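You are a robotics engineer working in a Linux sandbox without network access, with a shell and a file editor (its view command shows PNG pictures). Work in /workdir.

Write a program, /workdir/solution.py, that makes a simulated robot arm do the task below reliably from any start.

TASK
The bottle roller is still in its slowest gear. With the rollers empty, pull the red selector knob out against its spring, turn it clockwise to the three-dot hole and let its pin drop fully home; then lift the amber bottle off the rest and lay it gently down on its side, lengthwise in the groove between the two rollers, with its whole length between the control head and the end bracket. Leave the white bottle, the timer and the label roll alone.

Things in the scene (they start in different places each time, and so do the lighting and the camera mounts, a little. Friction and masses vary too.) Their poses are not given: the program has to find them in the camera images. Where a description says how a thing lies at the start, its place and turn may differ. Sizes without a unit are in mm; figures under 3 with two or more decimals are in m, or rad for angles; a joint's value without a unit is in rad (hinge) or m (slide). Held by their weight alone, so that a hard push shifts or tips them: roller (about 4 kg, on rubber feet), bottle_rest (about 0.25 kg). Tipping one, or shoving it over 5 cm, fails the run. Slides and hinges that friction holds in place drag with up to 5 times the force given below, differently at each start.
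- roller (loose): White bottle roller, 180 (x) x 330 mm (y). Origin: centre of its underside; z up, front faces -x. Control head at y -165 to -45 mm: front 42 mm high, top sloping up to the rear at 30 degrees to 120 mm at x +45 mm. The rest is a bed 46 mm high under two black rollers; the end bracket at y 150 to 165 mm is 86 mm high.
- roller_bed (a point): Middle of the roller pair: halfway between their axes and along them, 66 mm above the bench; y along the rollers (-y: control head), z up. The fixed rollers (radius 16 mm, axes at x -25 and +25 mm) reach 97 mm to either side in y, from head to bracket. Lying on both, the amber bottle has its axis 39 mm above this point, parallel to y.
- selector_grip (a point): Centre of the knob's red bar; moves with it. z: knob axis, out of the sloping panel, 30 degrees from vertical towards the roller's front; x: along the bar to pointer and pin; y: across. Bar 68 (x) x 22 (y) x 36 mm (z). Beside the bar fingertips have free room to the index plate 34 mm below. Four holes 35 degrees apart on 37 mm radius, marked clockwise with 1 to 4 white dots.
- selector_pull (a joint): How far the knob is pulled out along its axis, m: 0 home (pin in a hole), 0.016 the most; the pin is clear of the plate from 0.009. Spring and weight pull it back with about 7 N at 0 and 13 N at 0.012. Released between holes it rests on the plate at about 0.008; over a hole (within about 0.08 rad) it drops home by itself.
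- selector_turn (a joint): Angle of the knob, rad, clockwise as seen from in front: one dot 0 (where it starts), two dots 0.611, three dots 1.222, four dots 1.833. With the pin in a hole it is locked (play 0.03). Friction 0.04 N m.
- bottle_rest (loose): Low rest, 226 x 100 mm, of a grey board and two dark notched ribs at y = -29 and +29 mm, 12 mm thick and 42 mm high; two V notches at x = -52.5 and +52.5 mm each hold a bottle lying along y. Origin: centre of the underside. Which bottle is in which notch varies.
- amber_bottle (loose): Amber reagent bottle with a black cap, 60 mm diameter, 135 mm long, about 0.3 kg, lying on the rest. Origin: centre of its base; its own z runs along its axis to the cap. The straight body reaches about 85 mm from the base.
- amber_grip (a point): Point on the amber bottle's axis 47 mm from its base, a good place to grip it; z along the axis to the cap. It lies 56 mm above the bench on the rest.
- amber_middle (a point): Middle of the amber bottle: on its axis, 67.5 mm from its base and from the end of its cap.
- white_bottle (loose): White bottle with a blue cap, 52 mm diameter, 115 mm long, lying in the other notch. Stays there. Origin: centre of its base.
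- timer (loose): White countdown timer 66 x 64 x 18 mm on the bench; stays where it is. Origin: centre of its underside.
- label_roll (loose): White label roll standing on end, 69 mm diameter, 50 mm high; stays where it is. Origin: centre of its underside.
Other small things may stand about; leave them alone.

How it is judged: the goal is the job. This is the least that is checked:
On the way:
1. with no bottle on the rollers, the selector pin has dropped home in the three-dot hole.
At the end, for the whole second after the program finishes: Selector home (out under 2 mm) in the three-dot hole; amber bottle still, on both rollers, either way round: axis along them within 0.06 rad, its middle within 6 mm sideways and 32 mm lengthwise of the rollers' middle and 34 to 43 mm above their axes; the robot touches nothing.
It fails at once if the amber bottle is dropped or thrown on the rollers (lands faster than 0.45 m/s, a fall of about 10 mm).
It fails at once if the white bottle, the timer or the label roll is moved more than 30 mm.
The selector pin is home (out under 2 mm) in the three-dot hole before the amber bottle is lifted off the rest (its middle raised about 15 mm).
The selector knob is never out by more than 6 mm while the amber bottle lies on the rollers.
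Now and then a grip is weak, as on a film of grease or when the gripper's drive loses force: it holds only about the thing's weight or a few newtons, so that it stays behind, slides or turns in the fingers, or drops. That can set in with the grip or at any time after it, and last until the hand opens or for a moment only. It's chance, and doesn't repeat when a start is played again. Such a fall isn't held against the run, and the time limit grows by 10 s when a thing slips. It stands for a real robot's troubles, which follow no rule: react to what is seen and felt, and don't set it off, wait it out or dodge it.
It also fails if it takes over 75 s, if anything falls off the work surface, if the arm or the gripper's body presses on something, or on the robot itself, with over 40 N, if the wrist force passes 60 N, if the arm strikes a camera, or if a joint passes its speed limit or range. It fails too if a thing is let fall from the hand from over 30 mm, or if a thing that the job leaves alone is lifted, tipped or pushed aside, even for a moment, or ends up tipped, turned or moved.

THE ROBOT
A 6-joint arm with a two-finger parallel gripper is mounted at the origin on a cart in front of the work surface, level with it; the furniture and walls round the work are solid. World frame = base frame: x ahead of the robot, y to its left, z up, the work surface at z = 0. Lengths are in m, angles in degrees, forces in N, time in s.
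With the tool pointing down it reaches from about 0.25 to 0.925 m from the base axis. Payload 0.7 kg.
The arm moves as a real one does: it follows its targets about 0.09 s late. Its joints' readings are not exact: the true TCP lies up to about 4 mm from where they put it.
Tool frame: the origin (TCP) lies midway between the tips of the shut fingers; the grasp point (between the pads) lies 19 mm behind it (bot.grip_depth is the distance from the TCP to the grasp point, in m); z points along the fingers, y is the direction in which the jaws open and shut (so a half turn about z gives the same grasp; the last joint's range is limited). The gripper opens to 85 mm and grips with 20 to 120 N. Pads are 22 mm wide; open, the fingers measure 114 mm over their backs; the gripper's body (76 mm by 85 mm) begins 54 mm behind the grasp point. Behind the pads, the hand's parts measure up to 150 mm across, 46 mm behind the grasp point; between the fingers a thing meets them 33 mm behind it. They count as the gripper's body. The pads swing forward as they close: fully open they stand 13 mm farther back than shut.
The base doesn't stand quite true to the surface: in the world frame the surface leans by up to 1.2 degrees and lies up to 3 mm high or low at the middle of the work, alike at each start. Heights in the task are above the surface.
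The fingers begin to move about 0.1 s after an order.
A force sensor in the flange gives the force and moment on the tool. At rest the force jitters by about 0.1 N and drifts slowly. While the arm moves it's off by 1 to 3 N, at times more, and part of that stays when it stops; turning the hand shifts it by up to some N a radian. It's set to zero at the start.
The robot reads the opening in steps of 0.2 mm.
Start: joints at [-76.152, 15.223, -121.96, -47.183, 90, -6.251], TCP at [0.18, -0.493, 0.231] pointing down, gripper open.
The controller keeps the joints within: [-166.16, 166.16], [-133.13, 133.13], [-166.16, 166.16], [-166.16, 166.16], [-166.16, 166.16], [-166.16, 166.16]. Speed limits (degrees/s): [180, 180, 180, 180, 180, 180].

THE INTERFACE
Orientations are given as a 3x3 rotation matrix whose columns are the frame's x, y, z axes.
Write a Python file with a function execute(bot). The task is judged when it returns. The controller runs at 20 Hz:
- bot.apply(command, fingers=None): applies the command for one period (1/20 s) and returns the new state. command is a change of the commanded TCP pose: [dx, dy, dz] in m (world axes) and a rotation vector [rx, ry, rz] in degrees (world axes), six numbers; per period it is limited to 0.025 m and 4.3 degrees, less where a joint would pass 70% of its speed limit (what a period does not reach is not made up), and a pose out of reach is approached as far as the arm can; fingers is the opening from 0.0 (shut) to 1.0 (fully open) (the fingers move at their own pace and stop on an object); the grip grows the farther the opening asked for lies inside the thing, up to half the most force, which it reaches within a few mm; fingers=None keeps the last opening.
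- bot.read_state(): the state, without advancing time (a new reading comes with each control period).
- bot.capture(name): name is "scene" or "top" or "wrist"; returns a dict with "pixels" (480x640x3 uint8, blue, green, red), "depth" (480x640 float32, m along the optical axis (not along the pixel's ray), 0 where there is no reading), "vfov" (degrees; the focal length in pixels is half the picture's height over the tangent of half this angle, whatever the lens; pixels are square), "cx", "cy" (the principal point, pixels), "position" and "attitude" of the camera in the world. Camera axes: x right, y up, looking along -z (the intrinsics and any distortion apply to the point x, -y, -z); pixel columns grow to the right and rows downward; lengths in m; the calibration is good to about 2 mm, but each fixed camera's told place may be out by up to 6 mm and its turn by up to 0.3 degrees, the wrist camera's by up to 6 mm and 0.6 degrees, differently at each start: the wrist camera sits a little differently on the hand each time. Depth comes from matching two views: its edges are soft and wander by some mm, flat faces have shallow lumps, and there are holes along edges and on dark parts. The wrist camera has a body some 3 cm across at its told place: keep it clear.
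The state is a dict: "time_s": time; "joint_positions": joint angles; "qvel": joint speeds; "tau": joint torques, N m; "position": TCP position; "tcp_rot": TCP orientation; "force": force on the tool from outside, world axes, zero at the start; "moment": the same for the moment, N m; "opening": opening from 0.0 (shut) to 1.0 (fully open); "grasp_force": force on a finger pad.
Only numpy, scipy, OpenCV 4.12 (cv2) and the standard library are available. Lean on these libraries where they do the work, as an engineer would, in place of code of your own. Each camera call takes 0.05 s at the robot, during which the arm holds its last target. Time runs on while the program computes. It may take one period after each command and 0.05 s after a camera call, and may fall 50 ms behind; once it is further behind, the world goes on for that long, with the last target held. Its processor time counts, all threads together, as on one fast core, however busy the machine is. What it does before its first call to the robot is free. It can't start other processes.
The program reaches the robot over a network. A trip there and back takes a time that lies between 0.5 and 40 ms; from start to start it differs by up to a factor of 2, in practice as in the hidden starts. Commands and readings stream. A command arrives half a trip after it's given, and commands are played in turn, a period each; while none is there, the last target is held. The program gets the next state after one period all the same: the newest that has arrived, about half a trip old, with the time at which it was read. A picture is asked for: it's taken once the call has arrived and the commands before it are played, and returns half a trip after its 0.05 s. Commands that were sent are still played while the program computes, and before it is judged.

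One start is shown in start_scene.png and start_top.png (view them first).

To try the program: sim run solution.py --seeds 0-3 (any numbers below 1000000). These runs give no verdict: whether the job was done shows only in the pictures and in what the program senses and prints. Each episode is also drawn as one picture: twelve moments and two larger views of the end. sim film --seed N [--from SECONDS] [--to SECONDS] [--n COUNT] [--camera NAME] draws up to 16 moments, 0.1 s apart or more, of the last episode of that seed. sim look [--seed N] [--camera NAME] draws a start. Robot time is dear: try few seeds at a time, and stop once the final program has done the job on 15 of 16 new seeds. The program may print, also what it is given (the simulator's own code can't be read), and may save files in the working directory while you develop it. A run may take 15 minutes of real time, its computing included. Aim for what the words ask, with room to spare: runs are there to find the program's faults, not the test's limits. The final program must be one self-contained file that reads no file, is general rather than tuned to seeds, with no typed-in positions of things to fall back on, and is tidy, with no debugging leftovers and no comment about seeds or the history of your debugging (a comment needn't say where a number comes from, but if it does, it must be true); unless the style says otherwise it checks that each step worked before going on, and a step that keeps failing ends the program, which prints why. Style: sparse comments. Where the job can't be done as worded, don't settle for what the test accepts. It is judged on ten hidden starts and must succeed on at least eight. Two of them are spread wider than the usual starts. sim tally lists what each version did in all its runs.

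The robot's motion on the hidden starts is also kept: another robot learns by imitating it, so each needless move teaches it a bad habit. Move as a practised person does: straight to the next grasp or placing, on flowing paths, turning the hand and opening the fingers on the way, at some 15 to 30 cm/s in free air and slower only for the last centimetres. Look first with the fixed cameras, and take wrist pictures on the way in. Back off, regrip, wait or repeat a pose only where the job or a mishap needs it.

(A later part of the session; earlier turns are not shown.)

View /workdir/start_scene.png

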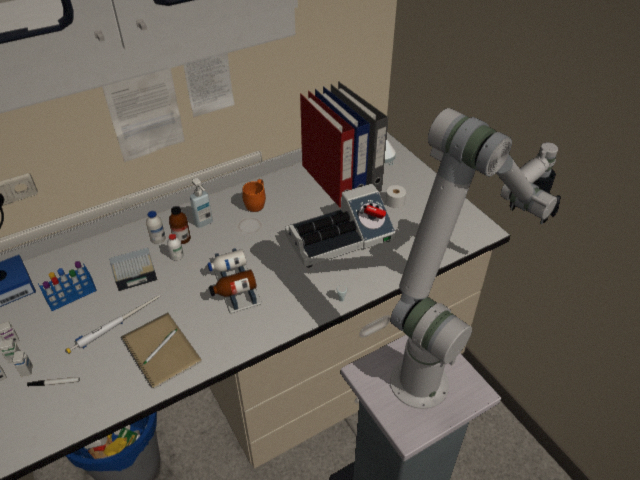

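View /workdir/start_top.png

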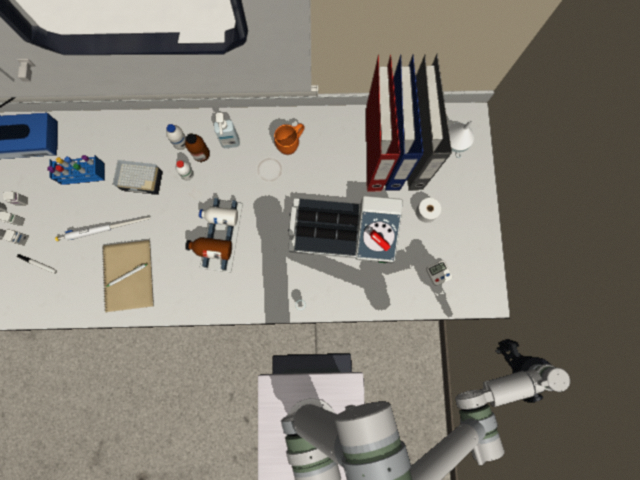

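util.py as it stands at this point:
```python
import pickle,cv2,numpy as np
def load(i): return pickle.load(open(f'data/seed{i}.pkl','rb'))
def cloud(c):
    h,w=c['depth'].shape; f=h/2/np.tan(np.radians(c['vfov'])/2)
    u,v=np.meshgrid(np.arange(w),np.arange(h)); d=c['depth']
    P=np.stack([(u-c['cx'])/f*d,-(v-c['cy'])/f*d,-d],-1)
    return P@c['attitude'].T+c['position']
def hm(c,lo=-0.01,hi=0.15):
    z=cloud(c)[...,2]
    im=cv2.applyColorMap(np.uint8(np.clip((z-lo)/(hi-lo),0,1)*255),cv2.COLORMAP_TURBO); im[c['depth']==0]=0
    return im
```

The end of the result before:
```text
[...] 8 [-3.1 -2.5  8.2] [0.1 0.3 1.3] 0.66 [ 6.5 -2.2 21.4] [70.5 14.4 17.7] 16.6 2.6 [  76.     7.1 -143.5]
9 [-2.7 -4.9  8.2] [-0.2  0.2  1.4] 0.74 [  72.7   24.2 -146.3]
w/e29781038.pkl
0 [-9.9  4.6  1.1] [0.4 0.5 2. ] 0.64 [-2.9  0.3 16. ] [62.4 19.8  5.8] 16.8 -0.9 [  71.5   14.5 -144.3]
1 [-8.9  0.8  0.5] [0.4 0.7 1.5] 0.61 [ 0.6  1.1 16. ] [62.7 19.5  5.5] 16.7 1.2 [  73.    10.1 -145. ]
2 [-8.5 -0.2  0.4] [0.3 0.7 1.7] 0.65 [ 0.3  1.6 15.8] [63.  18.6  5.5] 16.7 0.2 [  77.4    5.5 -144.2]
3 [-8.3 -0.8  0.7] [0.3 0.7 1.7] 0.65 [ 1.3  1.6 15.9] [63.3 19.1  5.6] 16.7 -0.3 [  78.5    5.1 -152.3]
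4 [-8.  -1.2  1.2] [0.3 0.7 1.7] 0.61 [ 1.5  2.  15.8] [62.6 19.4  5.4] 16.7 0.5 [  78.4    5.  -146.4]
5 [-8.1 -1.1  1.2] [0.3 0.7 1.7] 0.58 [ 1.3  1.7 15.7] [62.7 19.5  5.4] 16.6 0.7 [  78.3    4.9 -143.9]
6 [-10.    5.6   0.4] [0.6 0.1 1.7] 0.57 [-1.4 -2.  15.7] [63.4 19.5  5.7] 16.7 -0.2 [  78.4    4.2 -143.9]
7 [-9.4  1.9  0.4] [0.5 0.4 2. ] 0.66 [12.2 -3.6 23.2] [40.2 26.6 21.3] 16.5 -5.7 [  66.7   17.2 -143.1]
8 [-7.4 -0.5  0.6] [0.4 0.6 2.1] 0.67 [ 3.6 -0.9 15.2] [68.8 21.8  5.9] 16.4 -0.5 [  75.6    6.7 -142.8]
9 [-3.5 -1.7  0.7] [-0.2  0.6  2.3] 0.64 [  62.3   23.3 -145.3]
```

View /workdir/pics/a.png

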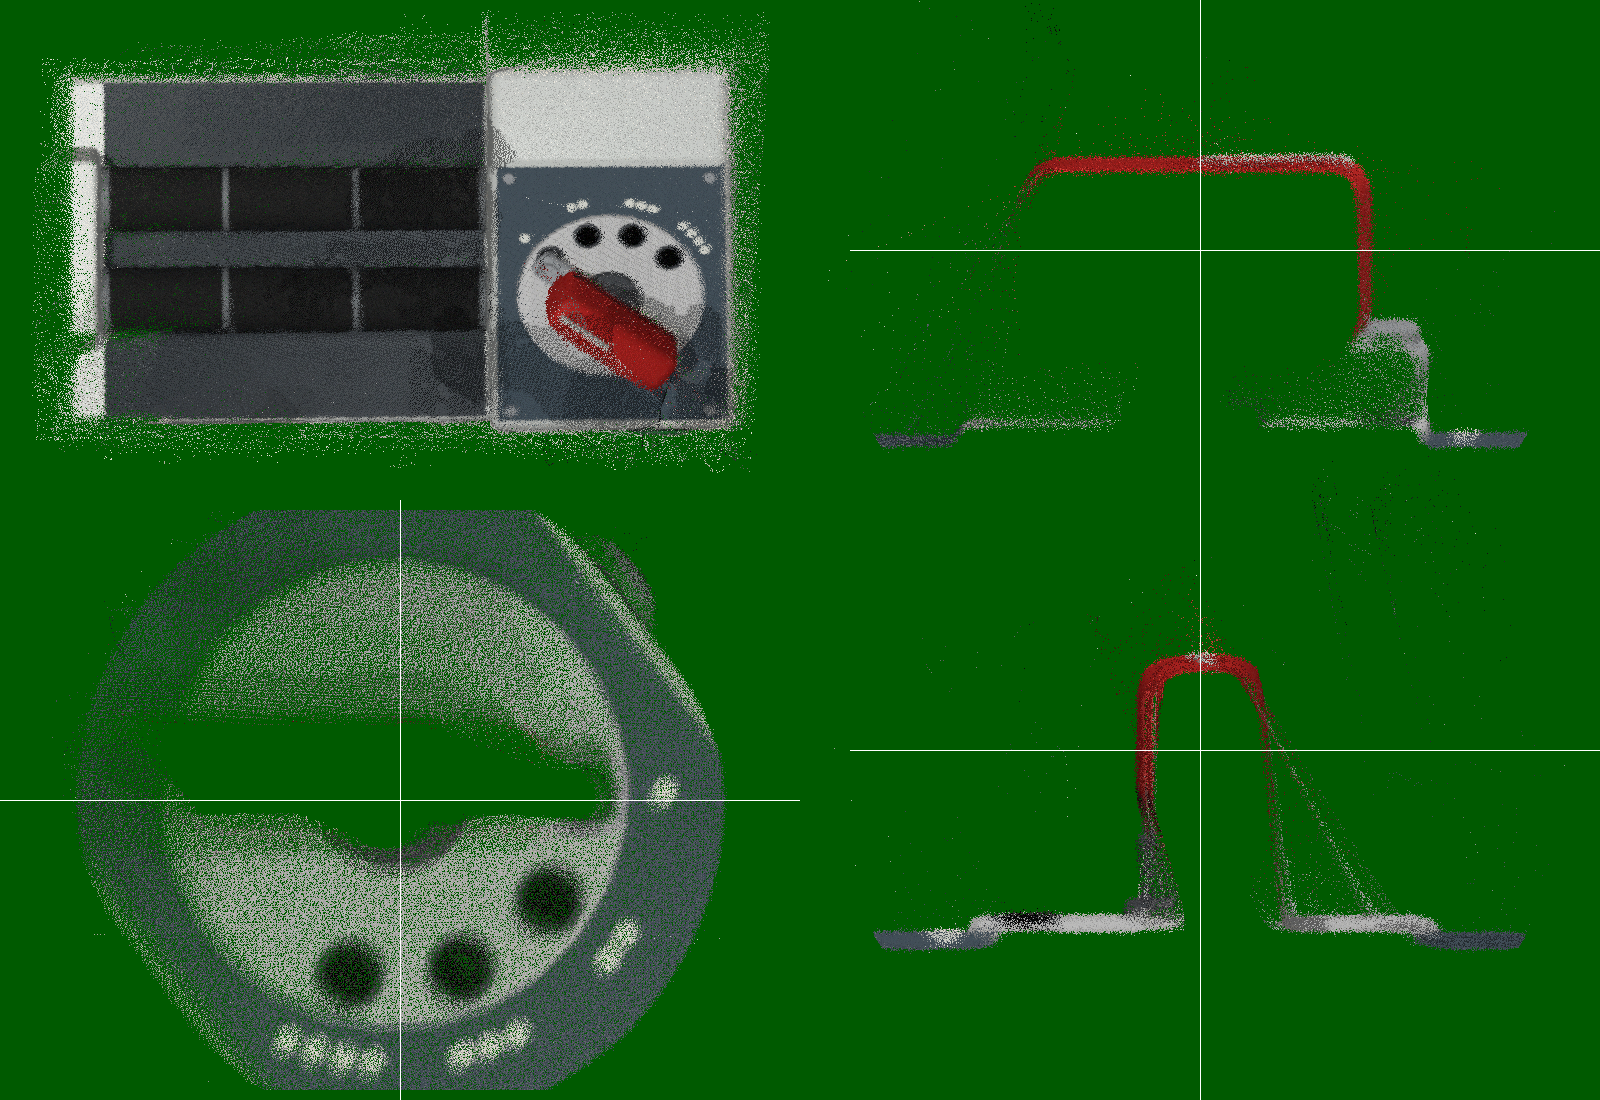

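```bash
cd /workdir; cat > p3.py <<'E'
from util import *
import glob
np.set_printoptions(suppress=True,linewidth=200,precision=1)
rows=[]
for f in sorted(glob.glob('w/e*')):
  d=pickle.load(open(f,'rb'))
  n,c,s=d['caps'][6];Rc=s['tcp_rot'].T@c['attitude'];pc=s['tcp_rot'].T@(c['position']-s['position'])
  im=np.full((450,1800,3),255,'u1')
  for j,col in((3,(255,0,0)),(6,(0,0,255)),(13,(0,150,0))):
    c=dict(d['caps'][j][1]);c['attitude']=Rc;c['position']=pc
    P=cloud(c);m=(c['depth']>0)&(P[...,2]<.01)&(P[...,2]>-.06)&(abs(P[...,1])<.07)
    p=P[m]
    for u,v in((300+p[:,1]*4500,120-p[:,2]*4500),(900+p[:,0]*4500,120-p[:,2]*4500)):
        u=np.int32(u);v=np.int32(v);ok=(v>=0)&(v<450);im[v[ok],u[ok]]=col
    q=p[p[:,2]>-.03];im[np.clip(np.int32(200-q[:,0]*4500),0,449),np.clip(np.int32(1500+q[:,1]*4500),0,1799)]=col
  im[120,:1200]=0;im[:,[300,900,1500]]=0;im[200,1200:]=0;im[-1]=0;rows.append(im)
cv2.imwrite('pics/a.png',np.vstack(rows))
from scipy.optimize import least_squares
im=np.full((900,1200,3),255,'u1')
for k,f in enumerate(sorted(glob.glob('w/e*'))):
  d=pickle.load(open(f,'rb'));c=d['caps'][13][1];P=cloud(c)
  hsv=cv2.cvtColor(c['pixels'],cv2.COLOR_BGR2HSV).astype(int)
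  am=(hsv[...,0]>=5)&(hsv[...,0]<20)&(hsv[...,1]>130)&(hsv[...,2]>40)&(c['depth']>0)&(P[...,2]<.1);Q=P[am][::10];m=Q.mean(0)
  print(np.percentile(hsv[am],[2,50,98],axis=0))
  a=np.linalg.eigh(np.cov(Q.T))[1][:,2];a*=np.sign(a[1]);Q=Q[(Q-m)@a<.02]
  def fr(x):
      ax=np.array([np.cos(x[2])*np.cos(x[3]),np.sin(x[2])*np.cos(x[3]),np.sin(x[3])]);return np.array([x[0],m[1],x[1]]),ax
  def res(x):
      o,ax=fr(x);return np.linalg.norm(np.cross(Q-o,ax),axis=1)-.03
  x=least_squares(res,[m[0],.056,np.arctan2(a[1],a[0]),0],loss='cauchy',f_scale=.001).x;o,ax=fr(x);print(o*1e3,np.degrees(x[2:]))
  ok=(c['depth']>0)&(P[...,2]>.045)&(P[...,2]<.1);Q=P[ok];t=(Q-o)@ax;r=np.linalg.norm(np.cross(Q-o,ax),axis=1);s=r<.04
  t=t-np.percentile(t[r<.031],.3)
  im[np.int32(299+300*k-r[s]*7000),np.clip(np.int32(100+t[s]*7000),0,1199)]=c['pixels'][ok][s]
im[:,100::70]=180;im[299::-70]=180
cv2.imwrite('pics/b.png',im)
E
python3 p3.py
```

View /workdir/pics/a.png

View /workdir/pics/b.png

```text
[[  9. 177.  44.]
 [ 13. 209.  71.]
 [ 15. 241.  86.]]
[538.7 282.7  60.3] [52.7  0.7]
[[  9. 134.  55.]
 [ 12. 178.  92.]
 [ 14. 203. 107.]]
[405.7 226.8  61.4] [105.5   0.7]
[[  9. 171.  45.]
 [ 13. 205.  67.]
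 [ 16. 240.  78.]]
[538.2 365.4  63.3] [75.2 -0.5]
```

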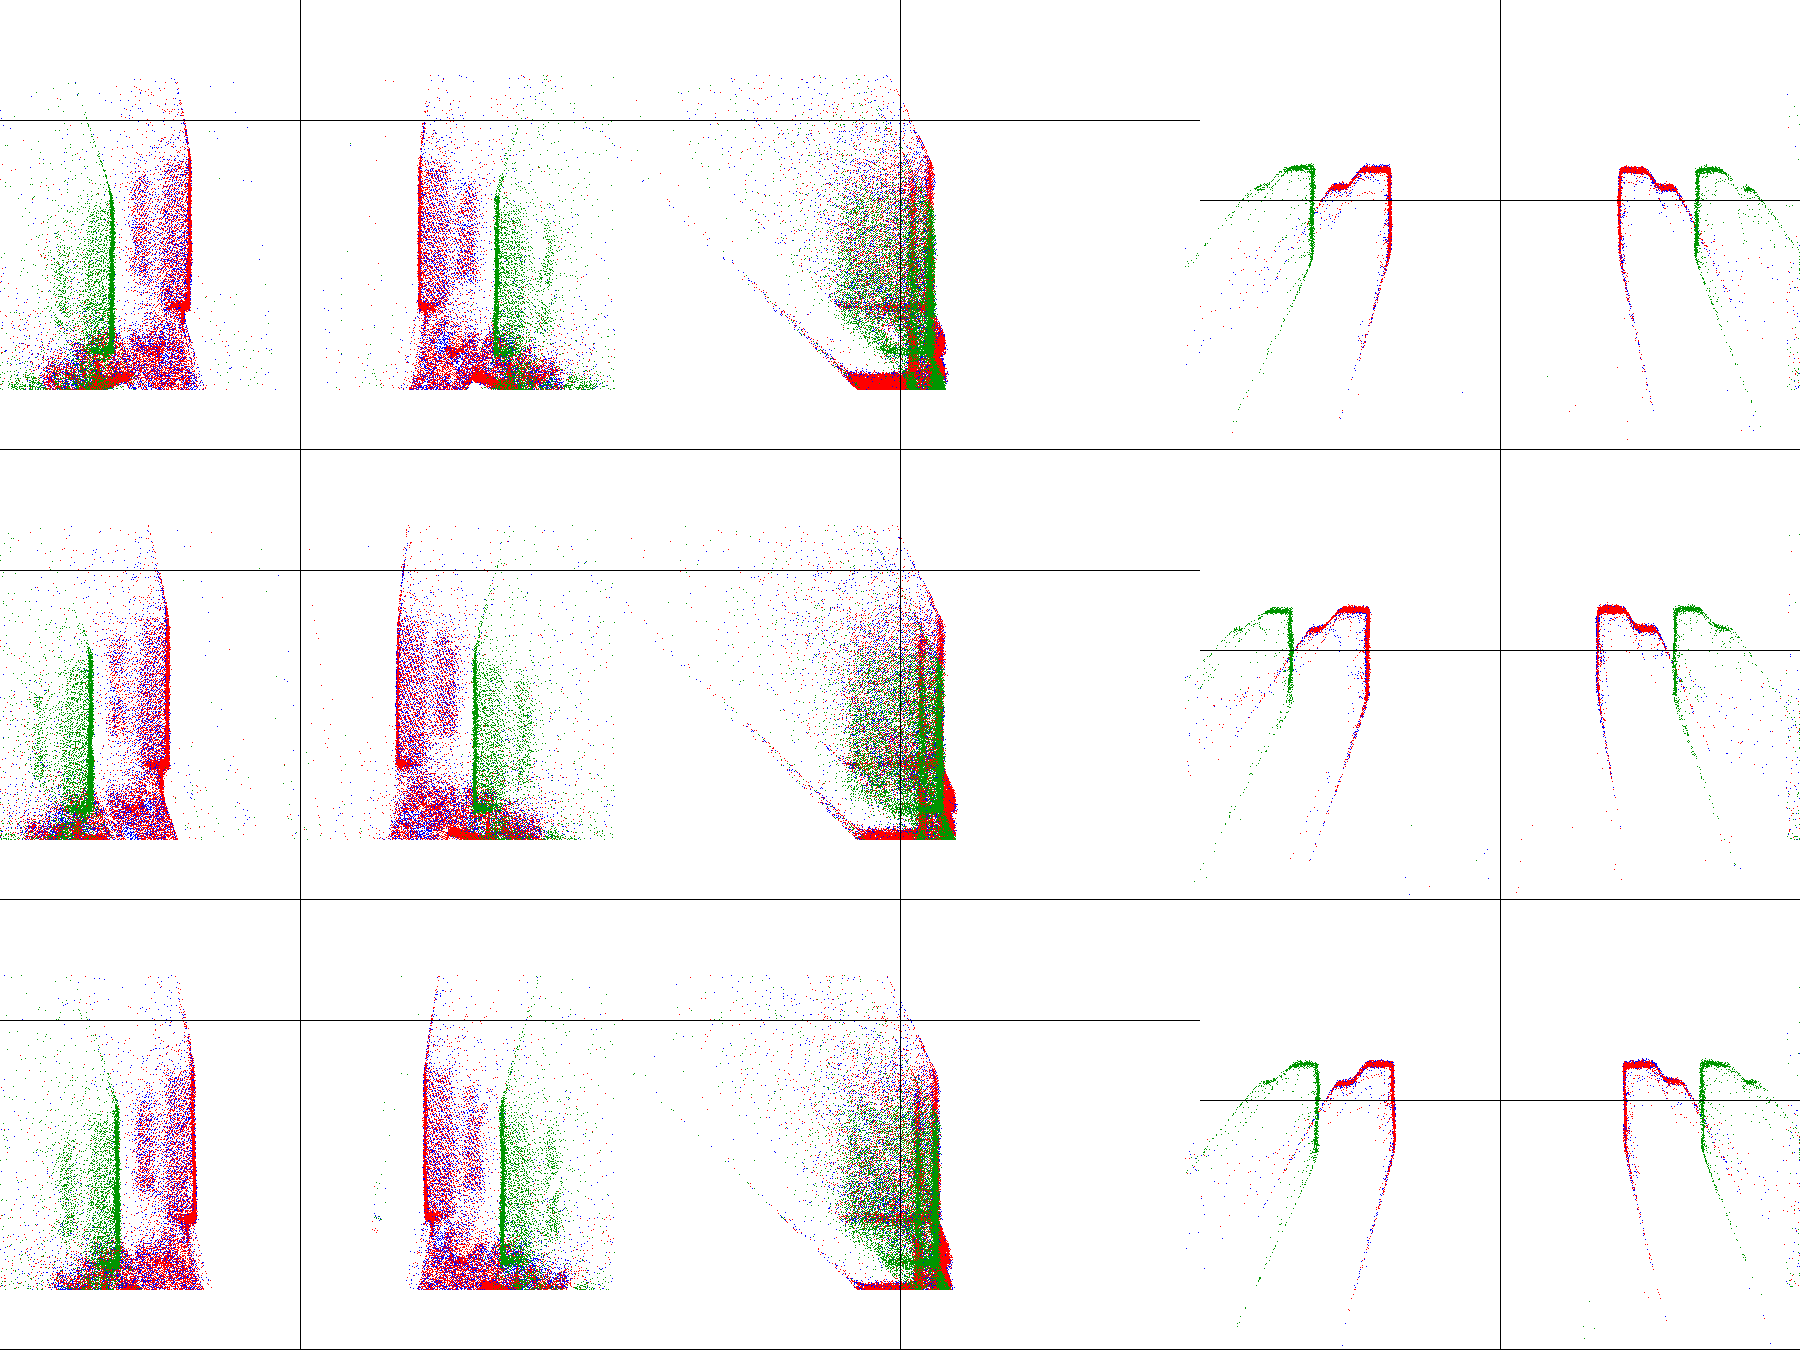

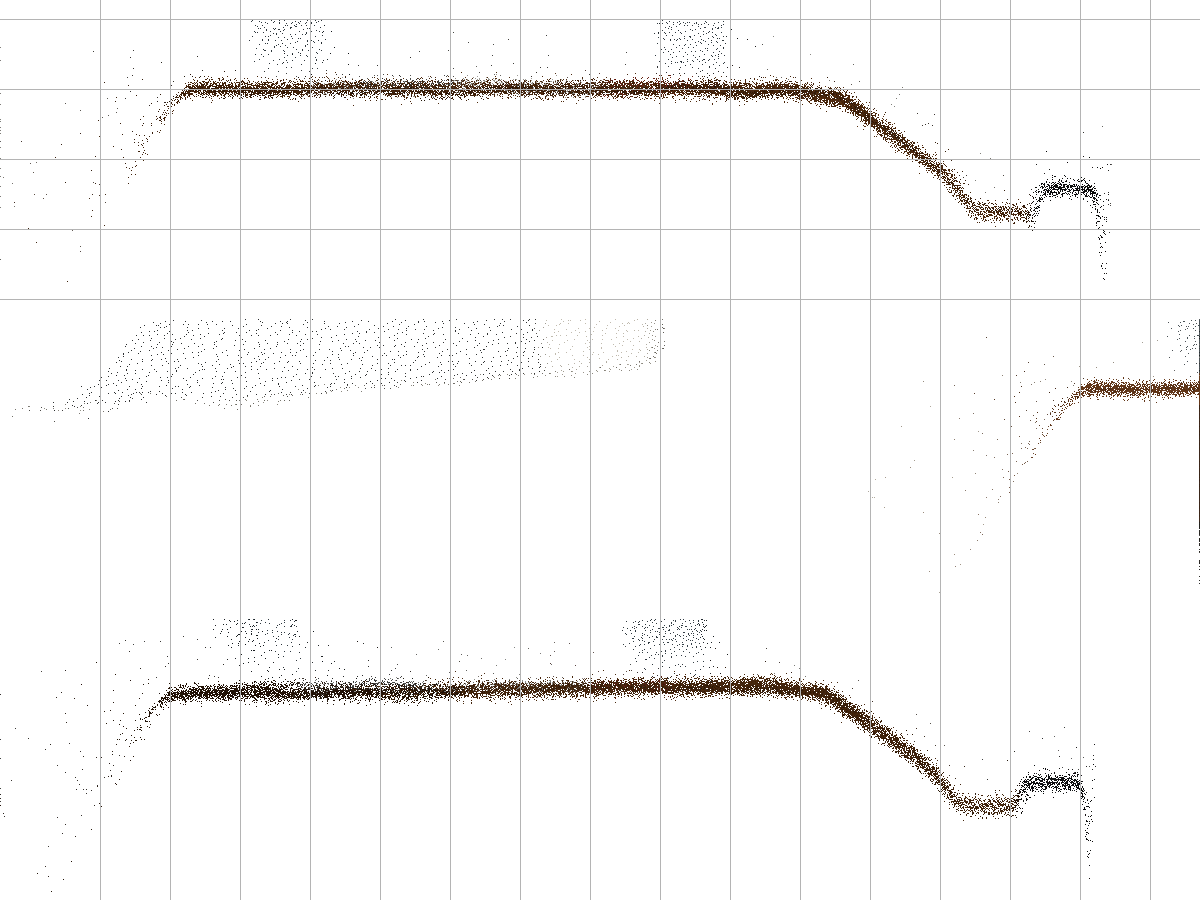

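```bash
cd /workdir; cat > part1.py <<'E'
"""Set the bottle roller's selector to three dots, then lay the amber bottle on its rollers.

Poses are 4x4 matrices in the world frame; lengths are in metres, angles in radians.
"""
import cv2
import numpy as np
from scipy.interpolate import BSpline
from scipy.optimize import least_squares
from scipy.spatial.transform import Rotation

PERIOD = 0.05
UP = np.array([0.0, 0.0, 1.0])


class Failure(Exception):
    pass


def pose(xyz=(0, 0, 0), rotvec=(0, 0, 0)):
    T = np.eye(4)
    T[:3, :3] = Rotation.from_rotvec(rotvec).as_matrix()
    T[:3, 3] = xyz
    return T


def unit(v):
    return v / np.linalg.norm(v)


def frame(origin, x, z):
    """Pose with exactly this x axis and its z axis as near to z as that allows."""
    x = unit(x)
    y = unit(np.cross(z, x))
    T = np.eye(4)
    T[:3] = np.column_stack([x, y, np.cross(x, y), origin])
    return T


def local(T, points):
    return (points - T[:3, 3]) @ T[:3, :3]


def turn_between(A, B):
    return Rotation.from_matrix(B[:3, :3] @ A[:3, :3].T).as_rotvec()


# ---------------------------------------------------------------- shapes

MAX_OPENING = 0.085
PAD_SETBACK = 0.013
HAND_DOWN = pose(rotvec=(np.pi, 0, 0))

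HOLE_STEP = np.radians(35)
GOAL_TURN = 2 * HOLE_STEP
# The bar's frame in the roller's, with the pin home in the one-dot hole.
KNOB_HOME = (pose((-0.0397, -0.105, 0.1145), (0, -np.radians(30), 0))
             @ pose(rotvec=(0, 0, 1.5 * HOLE_STEP)))
# Middle of a bottle lying in the groove, in the roller's frame.
GROOVE = np.array([0.0, 0.0525, 0.105])

# A bottle's frame is at its grip point, with x along the axis to the cap.
BOTTLE_RADIUS = 0.030
BOTTLE_MIDDLE = 0.0205
PROFILE_X = np.array([0, 92, 97, 112, 117, 124, 126, 135]) / 1000 - 0.047
PROFILE_R = np.array([30, 30, 29, 18, 12.5, 12.5, 16, 16]) / 1000


def box_distance(p, low, high, radius=0.0):
    low, high = np.array(low), np.array(high)
    q = np.abs(p - (low + high) / 2) - (high - low) / 2 + radius
    return np.linalg.norm(np.maximum(q, 0), axis=1) + np.minimum(q.max(axis=1), 0) - radius


def roller_distance(p):
    x, y, z = p.T
    panel = 0.866 * (z - 0.042) - 0.5 * (x + 0.09)
    head = np.maximum(box_distance(p, (-0.09, -0.165, -0.1), (0.09, -0.045, 0.12)), panel)
    bed = box_distance(p, (-0.086, -0.1, -0.1), (0.086, 0.165, 0.046))
    bracket = box_distance(p, (-0.05, 0.15, 0), (0.05, 0.165, 0.086))
    rollers = np.maximum(np.hypot(np.abs(x) - 0.025, z - 0.066) - 0.016,
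                         np.abs(y - GROOVE[1]) - 0.097)
    return np.minimum.reduce([head, bed, bracket, rollers])


def bar_distance(p):
    return box_distance(p, (-0.034, -0.011, -0.018), (0.034, 0.011, 0.018), 0.005)


def bottle_distance(p):
    x = p[:, 0]
    side = np.hypot(p[:, 1], p[:, 2]) - np.interp(x, PROFILE_X, PROFILE_R)
    return np.maximum.reduce([side, PROFILE_X[0] - x, x - PROFILE_X[-1]])


def thin(points, count):
    return points[::max(1, len(points) // count)]


def fit(distance, points, guess, free, noise):
    """Move the guess along its free axes (0-2 shifts, 3-5 turns) until the shape meets the points."""
    p = local(guess, points)
    free = list(free)
    scale = np.array([1, 1, 1, 15, 15, 15]) * noise

    def step(x):
        full = np.zeros(6)
        full[free] = x
        full *= scale
        return pose(full[:3], full[3:])

    def residuals(x):
        return np.r_[distance(local(step(x), p)) / noise, 0.05 * x]

    best = least_squares(residuals, np.zeros(len(free)), loss="cauchy", ftol=1e-3, max_nfev=20)
    return guess @ step(best.x)


# ---------------------------------------------------------------- seeing

class View:
    """A picture as world points with colour masks."""

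    def __init__(self, picture, stride, camera_shift=(0, 0, 0)):
        self.camera = np.eye(4)
        self.camera[:3] = np.column_stack([picture["attitude"], picture["position"]])
        self.camera = self.camera @ pose(camera_shift)
        self.focal = picture["depth"].shape[0] / 2 / np.tan(np.radians(picture["vfov"]) / 2) / stride
        self.centre = np.array([picture["cx"], picture["cy"]]) / stride
        self.depth = depth = picture["depth"][::stride, ::stride]
        v, u = np.indices(depth.shape)
        rays = np.dstack([(u - self.centre[0]) / self.focal, (self.centre[1] - v) / self.focal,
                          -np.ones(depth.shape)])
        self.points = (rays * depth[..., None]) @ self.camera[:3, :3].T + self.camera[:3, 3]
        self.valid = depth > 0
        spread = cv2.morphologyEx(depth, cv2.MORPH_GRADIENT, np.ones((2, 2), np.uint8))
        self.smooth = self.valid & (spread < 5 * depth / self.focal)
        pixels = np.ascontiguousarray(picture["pixels"][::stride, ::stride])
        hue, sat, val = cv2.split(cv2.cvtColor(pixels, cv2.COLOR_BGR2HSV))
        self.red = self.valid & ((hue < 5) | (hue > 172)) & (sat > 130) & (val > 35)
        self.amber = self.valid & (hue >= 6) & (hue <= 19) & (sat > 110) & (val > 25)

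    def blobs(self, mask, min_area):
        count, labels = cv2.connectedComponents(mask.astype(np.uint8))
        areas = np.bincount(labels[mask], (self.depth[mask] / self.focal) ** 2, count)
        return [self.points[labels == i] for i in np.flatnonzero(areas > min_area)]

    def depth_gaps(self, points):
        """How far the seen surface lies behind each point; nan where there is no reading."""
        p = local(self.camera, points)
        u, v = np.rint(self.centre + self.focal * p[:, :2] * (-1, 1) / p[:, 2:]).astype(int).T
        inside = (u >= 0) & (u < self.depth.shape[1]) & (v >= 0) & (v < self.depth.shape[0])
        seen = np.zeros(len(p))
        seen[inside] = self.depth[v[inside], u[inside]]
        return np.where(seen > 0, seen + p[:, 2], np.nan)


def find_camera_shift(view, tool, pad_length):
    """Error of the wrist camera's told place, in its own axes, from the fully open pads."""
    low = (-0.011, MAX_OPENING / 2, -PAD_SETBACK - pad_length)
    high = (0.011, MAX_OPENING / 2 + 0.007, -PAD_SETBACK)

    def distance(p):
        return box_distance(np.column_stack([p[:, 0], np.abs(p[:, 1]), p[:, 2]]), low, high)

    points, seen = view.points[view.valid & (view.depth < 0.2)], tool
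    for reach, noise in ((0.008, 0.002), (0.003, 0.0007), (0.0015, 0.0005)):
        near = points[np.abs(distance(local(seen, points))) < reach]
        if len(near) < 100:
            raise Failure("the wrist camera does not show the finger pads")
        seen = fit(distance, thin(near, 1000), seen, range(3), noise)
    return (tool[:3, 3] - seen[:3, 3]) @ view.camera[:3, :3]


def find_bench(view):
    p = view.points[view.valid]
    p = thin(p[(p[:, 0] > 0.25) & (np.hypot(p[:, 0], p[:, 1]) < 0.9) & (np.abs(p[:, 2]) < 0.03)], 1500)
    return fit(lambda q: q[:, 2], p, np.eye(4), (2, 3, 4), 0.002)


def find_roller(view, bench):
    """Try the roller's shape at every turn about each red patch that lies at the knob's height."""
    height = local(bench, view.points)[..., 2]
    raised = view.points[view.valid & (height > 0.03) & (height < 0.13)]
    best, best_area = None, 0.025
    for blob in view.blobs(view.red & (height > 0.08) & (height < 0.16), 5e-4):
        x, y, _ = local(bench, blob.mean(axis=0))
        near = raised[np.linalg.norm(raised - blob.mean(axis=0), axis=1) < 0.31]
        sample = thin(near, 400)
        guesses = [bench @ pose((x, y, 0), yaw * UP) @ pose(KNOB_HOME[:3, 3] * (-1, -1, 0))
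                   for yaw in np.radians(np.arange(0, 360, 8))]
        guess = max(guesses, key=lambda T: np.sum(np.abs(roller_distance(local(T, sample))) < 0.006))
        near = near[np.abs(roller_distance(local(guess, near))) < 0.015]
        roller = fit(roller_distance, thin(near, 800), guess, (0, 1, 5), 0.003)
        matched = np.sum(np.abs(roller_distance(local(roller, near))) < 0.005)
        area = matched * (np.linalg.norm(roller[:3, 3] - view.camera[:3, 3]) / view.focal) ** 2
        if area > best_area:
            best, best_area = roller, area
    return best


def refine_roller(view, roller):
    points = thin(view.points[view.smooth], 8000)
    p = local(roller, points)
    off_knob = np.linalg.norm(p - KNOB_HOME[:3, 3], axis=1) > 0.055
    near = points[off_knob & (p[:, 2] > 0.025) & (np.abs(roller_distance(p)) < 0.018)]
    if len(near) < 300:
        raise Failure("the wrist camera does not show the roller")
    return fit(roller_distance, thin(near, 900), roller, range(6), 0.0015)


def find_bar(view, roller):
    """The bar's pose with the knob's turn and pull."""
    home = roller @ KNOB_HOME
    points = view.points[view.red & view.smooth]
    p = local(home, points)
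    on_bar = (np.hypot(p[:, 0], p[:, 1]) < 0.045) & (np.abs(p[:, 2] - 0.01) < 0.03)
    if on_bar.sum() < 150:
        raise Failure("the wrist camera does not show the knob")
    sample = thin(points[on_bar], 500)
    pull = np.percentile(p[on_bar, 2], 85) - 0.018
    guesses = [home @ pose(pull * UP, -turn * UP) for turn in np.arange(-0.2, 2.1, 0.15)]
    guess = min(guesses, key=lambda T: np.abs(bar_distance(local(T, sample))).mean())
    bar = fit(bar_distance, sample, guess, (0, 1, 2, 5), 0.001)
    return bar, -turn_between(home, bar) @ home[:3, 2], local(home, bar[:3, 3])[2]


def bottle_match(view, bottle, tolerance):
    """Share of the bottle's unhidden near side that the depth picture bears out."""
    eye = local(bottle, view.camera[:3, 3])
    x, angle = np.meshgrid(np.linspace(PROFILE_X[0] + 0.004, PROFILE_X[-1] - 0.003, 25),
                           np.arctan2(eye[2], eye[1]) + np.linspace(-0.8, 0.8, 7))
    r = np.interp(x, PROFILE_X, PROFILE_R)
    skin = np.dstack([x, r * np.cos(angle), r * np.sin(angle)]).reshape(-1, 3)
    gaps = view.depth_gaps(skin @ bottle[:3, :3].T + bottle[:3, 3])
    return np.sum(np.abs(gaps) < tolerance) / max(np.sum(gaps > -0.04), len(gaps) / 2)


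def refine_bottle(view, guess, reach=0.02):
    """The bottle's pose near the guess and how well it matches; None if it is not there."""
    noise = max(0.001, 0.002 * np.linalg.norm(guess[:3, 3] - view.camera[:3, 3]))
    amber = thin(view.points[view.amber & view.smooth], 3000)
    amber = amber[np.abs(bottle_distance(local(guess, amber))) < reach]
    if len(amber) < 60:
        return None, 0.0
    bottle = fit(bottle_distance, thin(amber, 300), guess, (0, 1, 2, 4, 5), 2 * noise)
    points = view.points[view.smooth]
    points = thin(points[np.abs(points - bottle[:3, 3]).max(axis=1) < 0.1], 4000)
    points = points[np.abs(bottle_distance(local(bottle, points))) < 3 * noise]
    bottle = fit(bottle_distance, thin(points, 500), bottle, (0, 1, 2, 4, 5), noise)
    match = bottle_match(view, bottle, 2.5 * noise)
    return (frame(bottle[:3, 3], bottle[:3, 0], UP) if match > 0.7 else None), match


def find_bottle(view, bench):
    """The lying amber bottle, wherever it is in the picture; None if it is not seen."""
    height = local(bench, view.points)[..., 2]
    reachable = np.hypot(view.points[..., 0], view.points[..., 1]) < 0.9
    best, best_match = None, 0.0
    for blob in view.blobs(view.amber & reachable & (height > 0.025) & (height < 0.2), 1.2e-3):
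        centre = blob.mean(axis=0)
        axis = np.linalg.eigh(np.cov(blob.T))[1][:, 2]
        centre += 0.02 * unit(centre - view.camera[:3, 3])
        for sign in (1, -1):
            guess = frame(centre - sign * 0.012 * axis, sign * axis, UP)
            bottle, match = refine_bottle(view, guess, 0.03)
            if bottle is not None and abs(bottle[2, 0]) < 0.75 and match > best_match:
                best, best_match = bottle, match
    return best
E
cat > t1.py <<'E'
from part1 import *
import part1
from util import load
import time,glob,pickle
np.set_printoptions(suppress=True,linewidth=200,precision=1)
rb=part1.refine_bottle;ms=[]
def spy(*a):
    r=rb(*a);ms.append(round(float(r[1]),2));return r
part1.refine_bottle=spy
yaw=lambda T:round(np.degrees(np.arctan2(T[1,0],T[0,0])),1)
for i in range(24):
  for cam in('top','scene'):
    t=time.process_time();v=View(load(i)[cam],1);b=find_bench(v);r=find_roller(v,b);t1=time.process_time();ms.clear();B=find_bottle(v,b)
    print(i,cam,r is not None and (r[:3,3]*1e3,float(yaw(r))),B is not None and (local(b,B[:3,3])*1e3,float(yaw(B)),round(float(B[2,0]),2)),sorted(ms)[::-1][:5],'%.2f %.2f'%(t1-t,time.process_time()-t1))
for f in sorted(glob.glob('w/e*')):
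  d=pickle.load(open(f,'rb'));caps=d['caps']
  n,c,s=caps[13];tool=np.eye(4);tool[:3]=np.c_[s['tcp_rot'],s['position']]
  v=View(c,2);sh=find_camera_shift(v,tool,.0374);print('shift',(tool[:3,:3].T@v.camera[:3,:3]@sh)*1e3)
  v=View(caps[0][1],1);b=find_bench(v);r0=find_roller(v,b);B=find_bottle(v,b)
  for j in range(2,11):
    t=time.process_time();v=View(caps[j][1],2,sh);t1=time.process_time();r=refine_roller(v,r0);t2=time.process_time()
    try: bar,tu,pu=find_bar(v,r)
    except Failure: bar,tu,pu=r,0,0
    print(j,(r@np.r_[GROOVE,1])[:3]*1e3,yaw(r),np.degrees(r[:2,2]),bar[:3,3]*1e3,np.array([np.degrees(tu),pu*1e3]),np.diff([t,t1,t2,time.process_time()])*1e3)
  print(B[:3,3]*1e3,yaw(B))
  for j in (11,12,13):
    v=View(caps[j][1],2,sh);t=time.process_time();b2,m=rb(v,B);t=time.process_time()-t;b3=find_bottle(v,b);print(b2[:3,3]*1e3,yaw(b2),round(b2[2,0],3),m,round(t,3),b3[:3,3]*1e3)
E
OMP_NUM_THREADS=1 OPENBLAS_NUM_THREADS=1 python3 t1.py | sed 's/array//g'
```

```text
0 top (([ 596.3, -107.6,    1. ]), -12.9) (([537.1, 338.2,  54.6]), 73.4, 0.05) [0.8, 0.71, 0.14, 0.12] 0.09 0.10
0 scene (([ 576.4, -112.4,   -1.6]), -7.5) (([523.8, 338.2,  52.3]), 74.7, -0.06) [0.81, 0.75, 0.31, 0.24] 0.07 0.08
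1 top (([581.5, -17.5,  -5.3]), 9.5) (([413.6, 221.1,  55.3]), 104.2, 0.01) [0.9, 0.73, 0.15, 0.14] 0.06 0.09
1 scene (([593.1, -23.7,  -4.6]), 10.3) (([423.3, 215.4,  56.2]), 106.7, -0.01) [0.85, 0.73, 0.53, 0.3] 0.05 0.08
2 top (([ 571.7, -102.5,    0.9]), -10.3) (([534.1, 275.3,  53.6]), 50.4, -0.02) [0.88, 0.73, 0.19, 0.1] 0.08 0.09
2 scene (([563.8, -94. ,  -4.4]), -11.2) (([527.5, 282.8,  52.6]), 53.4, 0.07) [0.85, 0.66, 0.61, 0.46] 0.06 0.09
3 top (([ 555.1, -116.2,   -0.9]), 1.1) (([622.8, 183.6,  55. ]), 76.3, 0.0) [0.79, 0.71, 0.11, 0.08] 0.07 0.09
3 scene (([ 558.3, -113.9,    5.8]), 1.4) (([623.2, 190.9,  49.9]), 81.6, 0.0) [0.77, 0.71, 0.39, 0.28] 0.06 0.08
4 top (([607.1, -77.6,  -0.8]), -10.3) (([583.5, 295.8,  53.9]), 60.8, -0.0) [0.88, 0.75, 0.15, 0.13] 0.06 0.09
4 scene (([612.4, -76.3,   2.6]), -10.2) (([583.8, 305.9,  50.4]), 57.7, 0.02) [0.8, 0.71, 0.38, 0.31] 0.06 0.09
5 top (([603. , -43.6,   0.1]), -6.4) (([436.9, 260.8,  53.5]), 69.4, -0.02) [0.78, 0.71, 0.16, 0.13] 0.07 0.09
5 scene (([606.5, -39.7,   6.4]), -5.3) (([440.5, 260.9,  54. ]), 65.1, 0.12) [0.81, 0.68, 0.23, 0.23] 0.05 0.08
6 top (([ 588.1, -100.5,    1. ]), -4.1) (([620. , 266.7,  53. ]), 77.7, -0.03) [0.85, 0.68, 0.26, 0.09] 0.04 0.10
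6 scene (([592.3, -94.2,   8.5]), -2.7) (([621.5, 266.9,  53. ]), 82.5, -0.0) [0.81, 0.7, 0.58, 0.27] 0.06 0.08
7 top (([595. , -30.6,   3.4]), -6.5) (([555. , 266.1,  54. ]), 70.0, -0.02) [0.82, 0.73, 0.06, 0.04] 0.06 0.10
7 scene (([588.7, -33.2,  -0.8]), -7.2) (([549.3, 266. ,  49.3]), 60.8, 0.15) [0.79, 0.7, 0.43, 0.42] 0.06 0.08
8 top (([571.1, -25.7,   3.8]), 5.6) (([568.4, 332.8,  53.9]), 86.4, 0.0) [0.87, 0.72, 0.17, 0.11] 0.07 0.09
8 scene (([581.1, -26. ,   7.7]), 7.6) (([583. , 336.4,  52.2]), 87.1, -0.06) [0.84, 0.76, 0.38, 0.31] 0.06 0.08
9 top (([572.5, -92.3,  -5.1]), 5.4) (([607.9, 211.1,  55.7]), 66.7, -0.02) [0.87, 0.75, 0.1, 0.07] 0.06 0.10
9 scene (([569.9, -92. ,  -3.2]), 5.9) (([603.5, 218.8,  55.1]), 70.0, -0.09) [0.77, 0.68, 0.26, 0.24] 0.06 0.08
10 top (([ 616. , -111.7,   -8.9]), -9.0) (([603.1, 271.3,  53.8]), 103.0, 0.03) [0.85, 0.73, 0.06, 0.04] 0.07 0.09
10 scene (([ 620.1, -117.6,   -0.1]), -7.3) (([606.3, 259.6,  53.9]), 104.7, 0.07) [0.8, 0.74, 0.27, 0.26] 0.06 0.08
11 top (([551.2, -79.6,  -6.2]), -11.7) (([440.4, 321. ,  55.6]), 56.1, 0.0) [0.9, 0.75, 0.2, 0.16] 0.07 0.10
11 scene (([553. , -81.4,   0.5]), -12.9) (([441.8, 321.3,  47.4]), 57.1, 0.07) [0.8, 0.67, 0.38, 0.35] 0.07 0.08
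12 top (([567.1, -20.8,  -3. ]), -8.6) (([588.4, 260.6,  55.9]), 67.3, 0.03) [0.89, 0.75, 0.21, 0.09] 0.06 0.11
12 scene (([567.5, -33.6,   4.1]), -8.9) (([594.5, 255.5,  60.2]), 62.0, -0.01) [0.77, 0.66, 0.32, 0.21] 0.07 0.09
13 top (([612.7, -36.5,   8.5]), -6.1) (([393. , 361. ,  53.6]), 93.0, 0.04) [0.91, 0.78, 0.1, 0.06] 0.07 0.11
13 scene (([605. , -39.3,   7.9]), -7.7) (([386.3, 354.3,  54.1]), 99.8, 0.04) [0.82, 0.75, 0.38, 0.33] 0.06 0.09
14 top (([565.8, -55.2,   7.2]), 4.1) (([600.3, 260. ,  54.6]), 47.8, 0.01) [0.84, 0.74, 0.12, 0.05] 0.09 0.10
14 scene (([571.1, -52.1,  -0.6]), 3.2) False [0.67, 0.64, 0.58, 0.52] 0.06 0.09
15 top (([597.3, -38. ,  -0.4]), -11.9) (([602.2, 241.6,  54. ]), 91.3, 0.02) [0.8, 0.67, 0.17, 0.09] 0.05 0.11
15 scene (([600.1, -49.2,  -5. ]), -10.7) (([604.1, 227.7,  48.4]), 95.3, 0.12) [0.75, 0.71, 0.37, 0.24] 0.08 0.10
16 top (([586.3, -93.8,   2.9]), -3.8) (([559. , 334.5,  54.2]), 108.7, 0.02) [0.86, 0.72, 0.07, 0.05] 0.08 0.11
16 scene (([595.2, -85.8,  -8.2]), -4.6) (([571.1, 340.7,  55.2]), 115.8, -0.04) [0.72, 0.56, 0.45, 0.41] 0.07 0.10
17 top (([ 603.5, -120.7,   -5.4]), -3.9) (([489.5, 294.9,  55. ]), 112.4, -0.03) [0.82, 0.73, 0.12, 0.11] 0.07 0.11
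17 scene (([ 611.5, -113.7,    4.9]), -4.5) (([495.9, 299.4,  49.7]), 107.2, 0.1) [0.81, 0.75, 0.37, 0.28] 0.07 0.09
18 top (([580.9, -47.9,  -9.1]), -10.7) (([513.5, 345. ,  56. ]), 95.0, 0.05) [0.94, 0.72, 0.15, 0.14] 0.08 0.11
18 scene (([575.5, -57.3,   0.2]), -9.5) (([510.5, 334.1,  51.6]), 100.9, -0.05) [0.83, 0.71, 0.59, 0.54] 0.07 0.10
19 top (([581.1, -23.4,  -2.2]), -10.4) (([555.3, 259.9,  53. ]), 98.5, 0.04) [0.88, 0.72, 0.19, 0.07] 0.09 0.11
19 scene (([574.7, -26.6,  -1.7]), -11.2) (([546.8, 248.6,  54.1]), 103.5, -0.03) [0.79, 0.7, 0.37, 0.22] 0.07 0.09
20 top (([566.9, -91.4,   5. ]), -0.1) (([417.2, 376.9,  56. ]), 92.8, 0.01) [0.8, 0.69, 0.2, 0.18] 0.07 0.11
20 scene (([571.4, -91.7,   3.8]), 0.2) (([420.1, 376. ,  53.5]), 85.9, -0.07) [0.79, 0.75, 0.45, 0.33] 0.06 0.09
21 top (([608.1, -60.5,   8. ]), -10.5) (([607. , 317.2,  54.4]), 65.9, 0.04) [0.86, 0.71, 0.11, 0.05] 0.05 0.10
21 scene (([606.5, -65.2,  11.5]), -8.8) (([601.7, 320.9,  49.4]), 60.2, 0.08) [0.72, 0.69, 0.34, 0.31] 0.07 0.09
22 top (([ 573. , -117.6,    3.5]), 2.9) (([489.6, 338.1,  55.5]), 73.4, -0.02) [0.87, 0.74, 0.13, 0.13] 0.10 0.11
22 scene (([ 564.8, -115.4,   -7.1]), 3.6) (([481.5, 343.1,  56. ]), 75.7, -0.01) [0.79, 0.65, 0.37, 0.34] 0.09 0.09
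23 top (([598.5, -65.8,  -4.4]), -9.7) (([532.5, 375.7,  54.5]), 100.4, 0.01) [0.87, 0.74, 0.18, 0.07] 0.08 0.11
23 scene (([598.5, -64.5,   0.6]), -10.2) (([528.5, 373.3,  54.1]), 105.1, 0.04) [0.85, 0.78, 0.35, 0.24] 0.07 0.09
shift [ 4.2 -0.9  5.5]
2 [579.7 -51.9 101.9] -9.9 [ 0. -1.] [ 511.5 -199.9  107.2] [ 0.  -0.5] [ 3.3 35.   6.5]
3 [579.5 -54.8 102.2] -10.0 [ 0.1 -1.1] [ 511.5 -199.9  107.2] [ 0.1 -0.5] [ 3.1 24.1  7. ]
4 [578.9 -54.5 102.2] -9.9 [-0. -1.] [ 511.8 -199.5  107.5] [ 1.5 -0.6] [ 2.8 23.8  7.4]
5 [579.  -54.3 102.3] -9.9 [ 0. -1.] [ 511.7 -199.6  107.6] [ 0.2 -0.7] [ 2.7 22.6  7. ]
6 [578.9 -54.4 102.3] -9.9 [ 0. -1.] [ 511.8 -199.7  107.7] [-0.4 -0.6] [ 2.6 25.4  6.5]
7 [578.8 -49.1 101.6] -9.8 [ 0.2 -1. ] [ 511.2 -200.6  107.4] [ 0.3 -0.6] [ 2.7 26.7  5.9]
8 [577.1 -51.1 100.7] -9.5 [ 0.2 -0.8] [ 510.5 -200.4  107. ] [ 0.2 -0.6] [ 2.7 22.6  7.2]
9 [575.2 -51.8 100.2] -9.2 [ 0.1 -0.8] [ 509.3 -200.2  106.4] [-4.2 -0.2] [ 2.8 29.4  5.9]
10 [575.5 -52.  100.7] -9.0 [-0.1 -0.5] [ 567.4 -103.    -4.7] [0. 0.] [ 2.7 26.6  0.2]
[533.9 274.4  60.9] 50.4
[526.5 272.4  54.5] 52.2 0.007 0.9937106918238994 0.011 [526.5 272.4  54.5]
[526.3 272.2  54.6] 52.4 0.009 0.9883040935672515 0.011 [526.3 272.2  54.6]
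[526.3 272.1  54.6] 52.4 0.009 0.9827586206896551 0.012 [526.3 272.1  54.6]
shift [2.1 3.8 3. ]
2 [574.8  28.9 105.7] 10.1 [ 0.5 -1. ] [ 561.9 -134.6  110.9] [ 2.4 -0.5] [ 3.3 36.3  8. ]
3 [574.5  29.  105.7] 10.3 [ 0.5 -0.8] [ 561.6 -135.3  111. ] [-0.2 -0.5] [ 2.5 31.4  7.5]
4 [574.7  29.2 105.9] 10.2 [ 0.5 -0.9] [ 561.9 -134.9  111.3] [ 2.  -0.5] [ 2.8 28.6  8.6]
5 [574.4  31.2 106.2] 10.1 [ 0.5 -0.9] [ 562.5 -135.3  111.9] [-0.7 -0.5] [ 3.  25.   9.1]
6 [574.7  29.8 106.3] 10.1 [ 0.5 -0.9] [ 562.3 -135.   111.8] [-0.1 -0.6] [ 2.8 24.2  6.6]
7 [573.9  29.7 106.7] 10.2 [ 0.2 -1.2] [ 563.5 -133.3  112.6] [ 0.1 -0.5] [ 2.7 29.4  5.7]
8 [573.8  27.5 106.1] 10.7 [ 0.3 -1.1] [ 562.7 -135.4  111.3] [ 0.9 -0.5] [ 3.5 27.   6.8]
9 [573.4  26.5 105.4] 10.9 [ 0.4 -1.1] [ 562.7 -135.8  110.7] [ 0.9 -0.4] [ 2.6 27.   5.9]
10 [574.2  26.4 105.2] 11.0 [ 0.3 -0.7] [583.6 -23.8  -0.5] [0. 0.] [ 2.9 19.1  0.2]
[413.8 220.1  54.8] 104.2
[413.3 212.5  58.3] 105.4 0.009 0.9942857142857143 0.012 [413.3 212.5  58.3]
[414.  212.3  58.2] 105.8 0.009 0.9770114942528736 0.011 [414.  212.3  58.2]
[414.1 212.2  58.2] 105.5 0.01 0.9942528735632183 0.012 [414.1 212.2  58.2]
shift [ 3.1 -2.2  3.7]
2 [602.8 -53.1 104.7] -11.1 [ 0.7 -1.3] [ 532.3 -198.4  110.2] [-0.6 -0.5] [ 3.1 45.3  5.7]
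3 [602.  -56.4 104.6] -10.9 [ 0.7 -1.3] [ 531.2 -199.6  109.7] [-0.5 -0.5] [ 2.7 21.7  6.9]
4 [602.5 -56.6 104.8] -11.1 [ 0.7 -1.2] [ 531.9 -200.   110.2] [-0.2 -0.5] [ 2.7 25.3  7.2]
5 [602.6 -56.4 105.3] -11.1 [ 0.7 -1.3] [ 532.3 -200.5  110.7] [-0.3 -0.6] [ 2.7 19.6  6.8]
6 [602.3 -56.3 105.1] -10.9 [ 0.7 -1.2] [ 532.4 -200.5  110.7] [ 0.2 -0.6] [ 2.7 20.4  7.1]
7 [602.2 -56.8 106.4] -11.0 [-0.1 -1.5] [ 534.3 -199.7  111.8] [-0.7 -0.4] [ 2.8 20.8  6.7]
8 [602.5 -52.9 105.4] -10.6 [ 0.2 -1.4] [ 533.1 -201.3  110.2] [-0.7 -0.4] [ 2.9 24.9  7. ]
9 [601.8 -54.  104.2] -10.6 [ 0.5 -1.4] [ 532.7 -201.3  109.3] [-0.5 -0.7] [ 2.6 22.4  5.5]
10 [603.2 -54.5 103.6] -10.4 [ 0.7 -0.8] [ 592.5 -104.7   -2. ] [0. 0.] [ 2.6 21.9  0.2]
[537.2 337.2  62.7] 73.4
[526.  335.3  60. ] 75.0 0.007 1.0 0.012 [526.  335.3  60. ]
[526.7 335.2  59.8] 74.9 0.004 1.0 0.012 [526.7 335.   59.8]
[526.9 335.1  59.8] 75.0 0.003 0.9881656804733728 0.012 [526.9 335.1  59.8]
```

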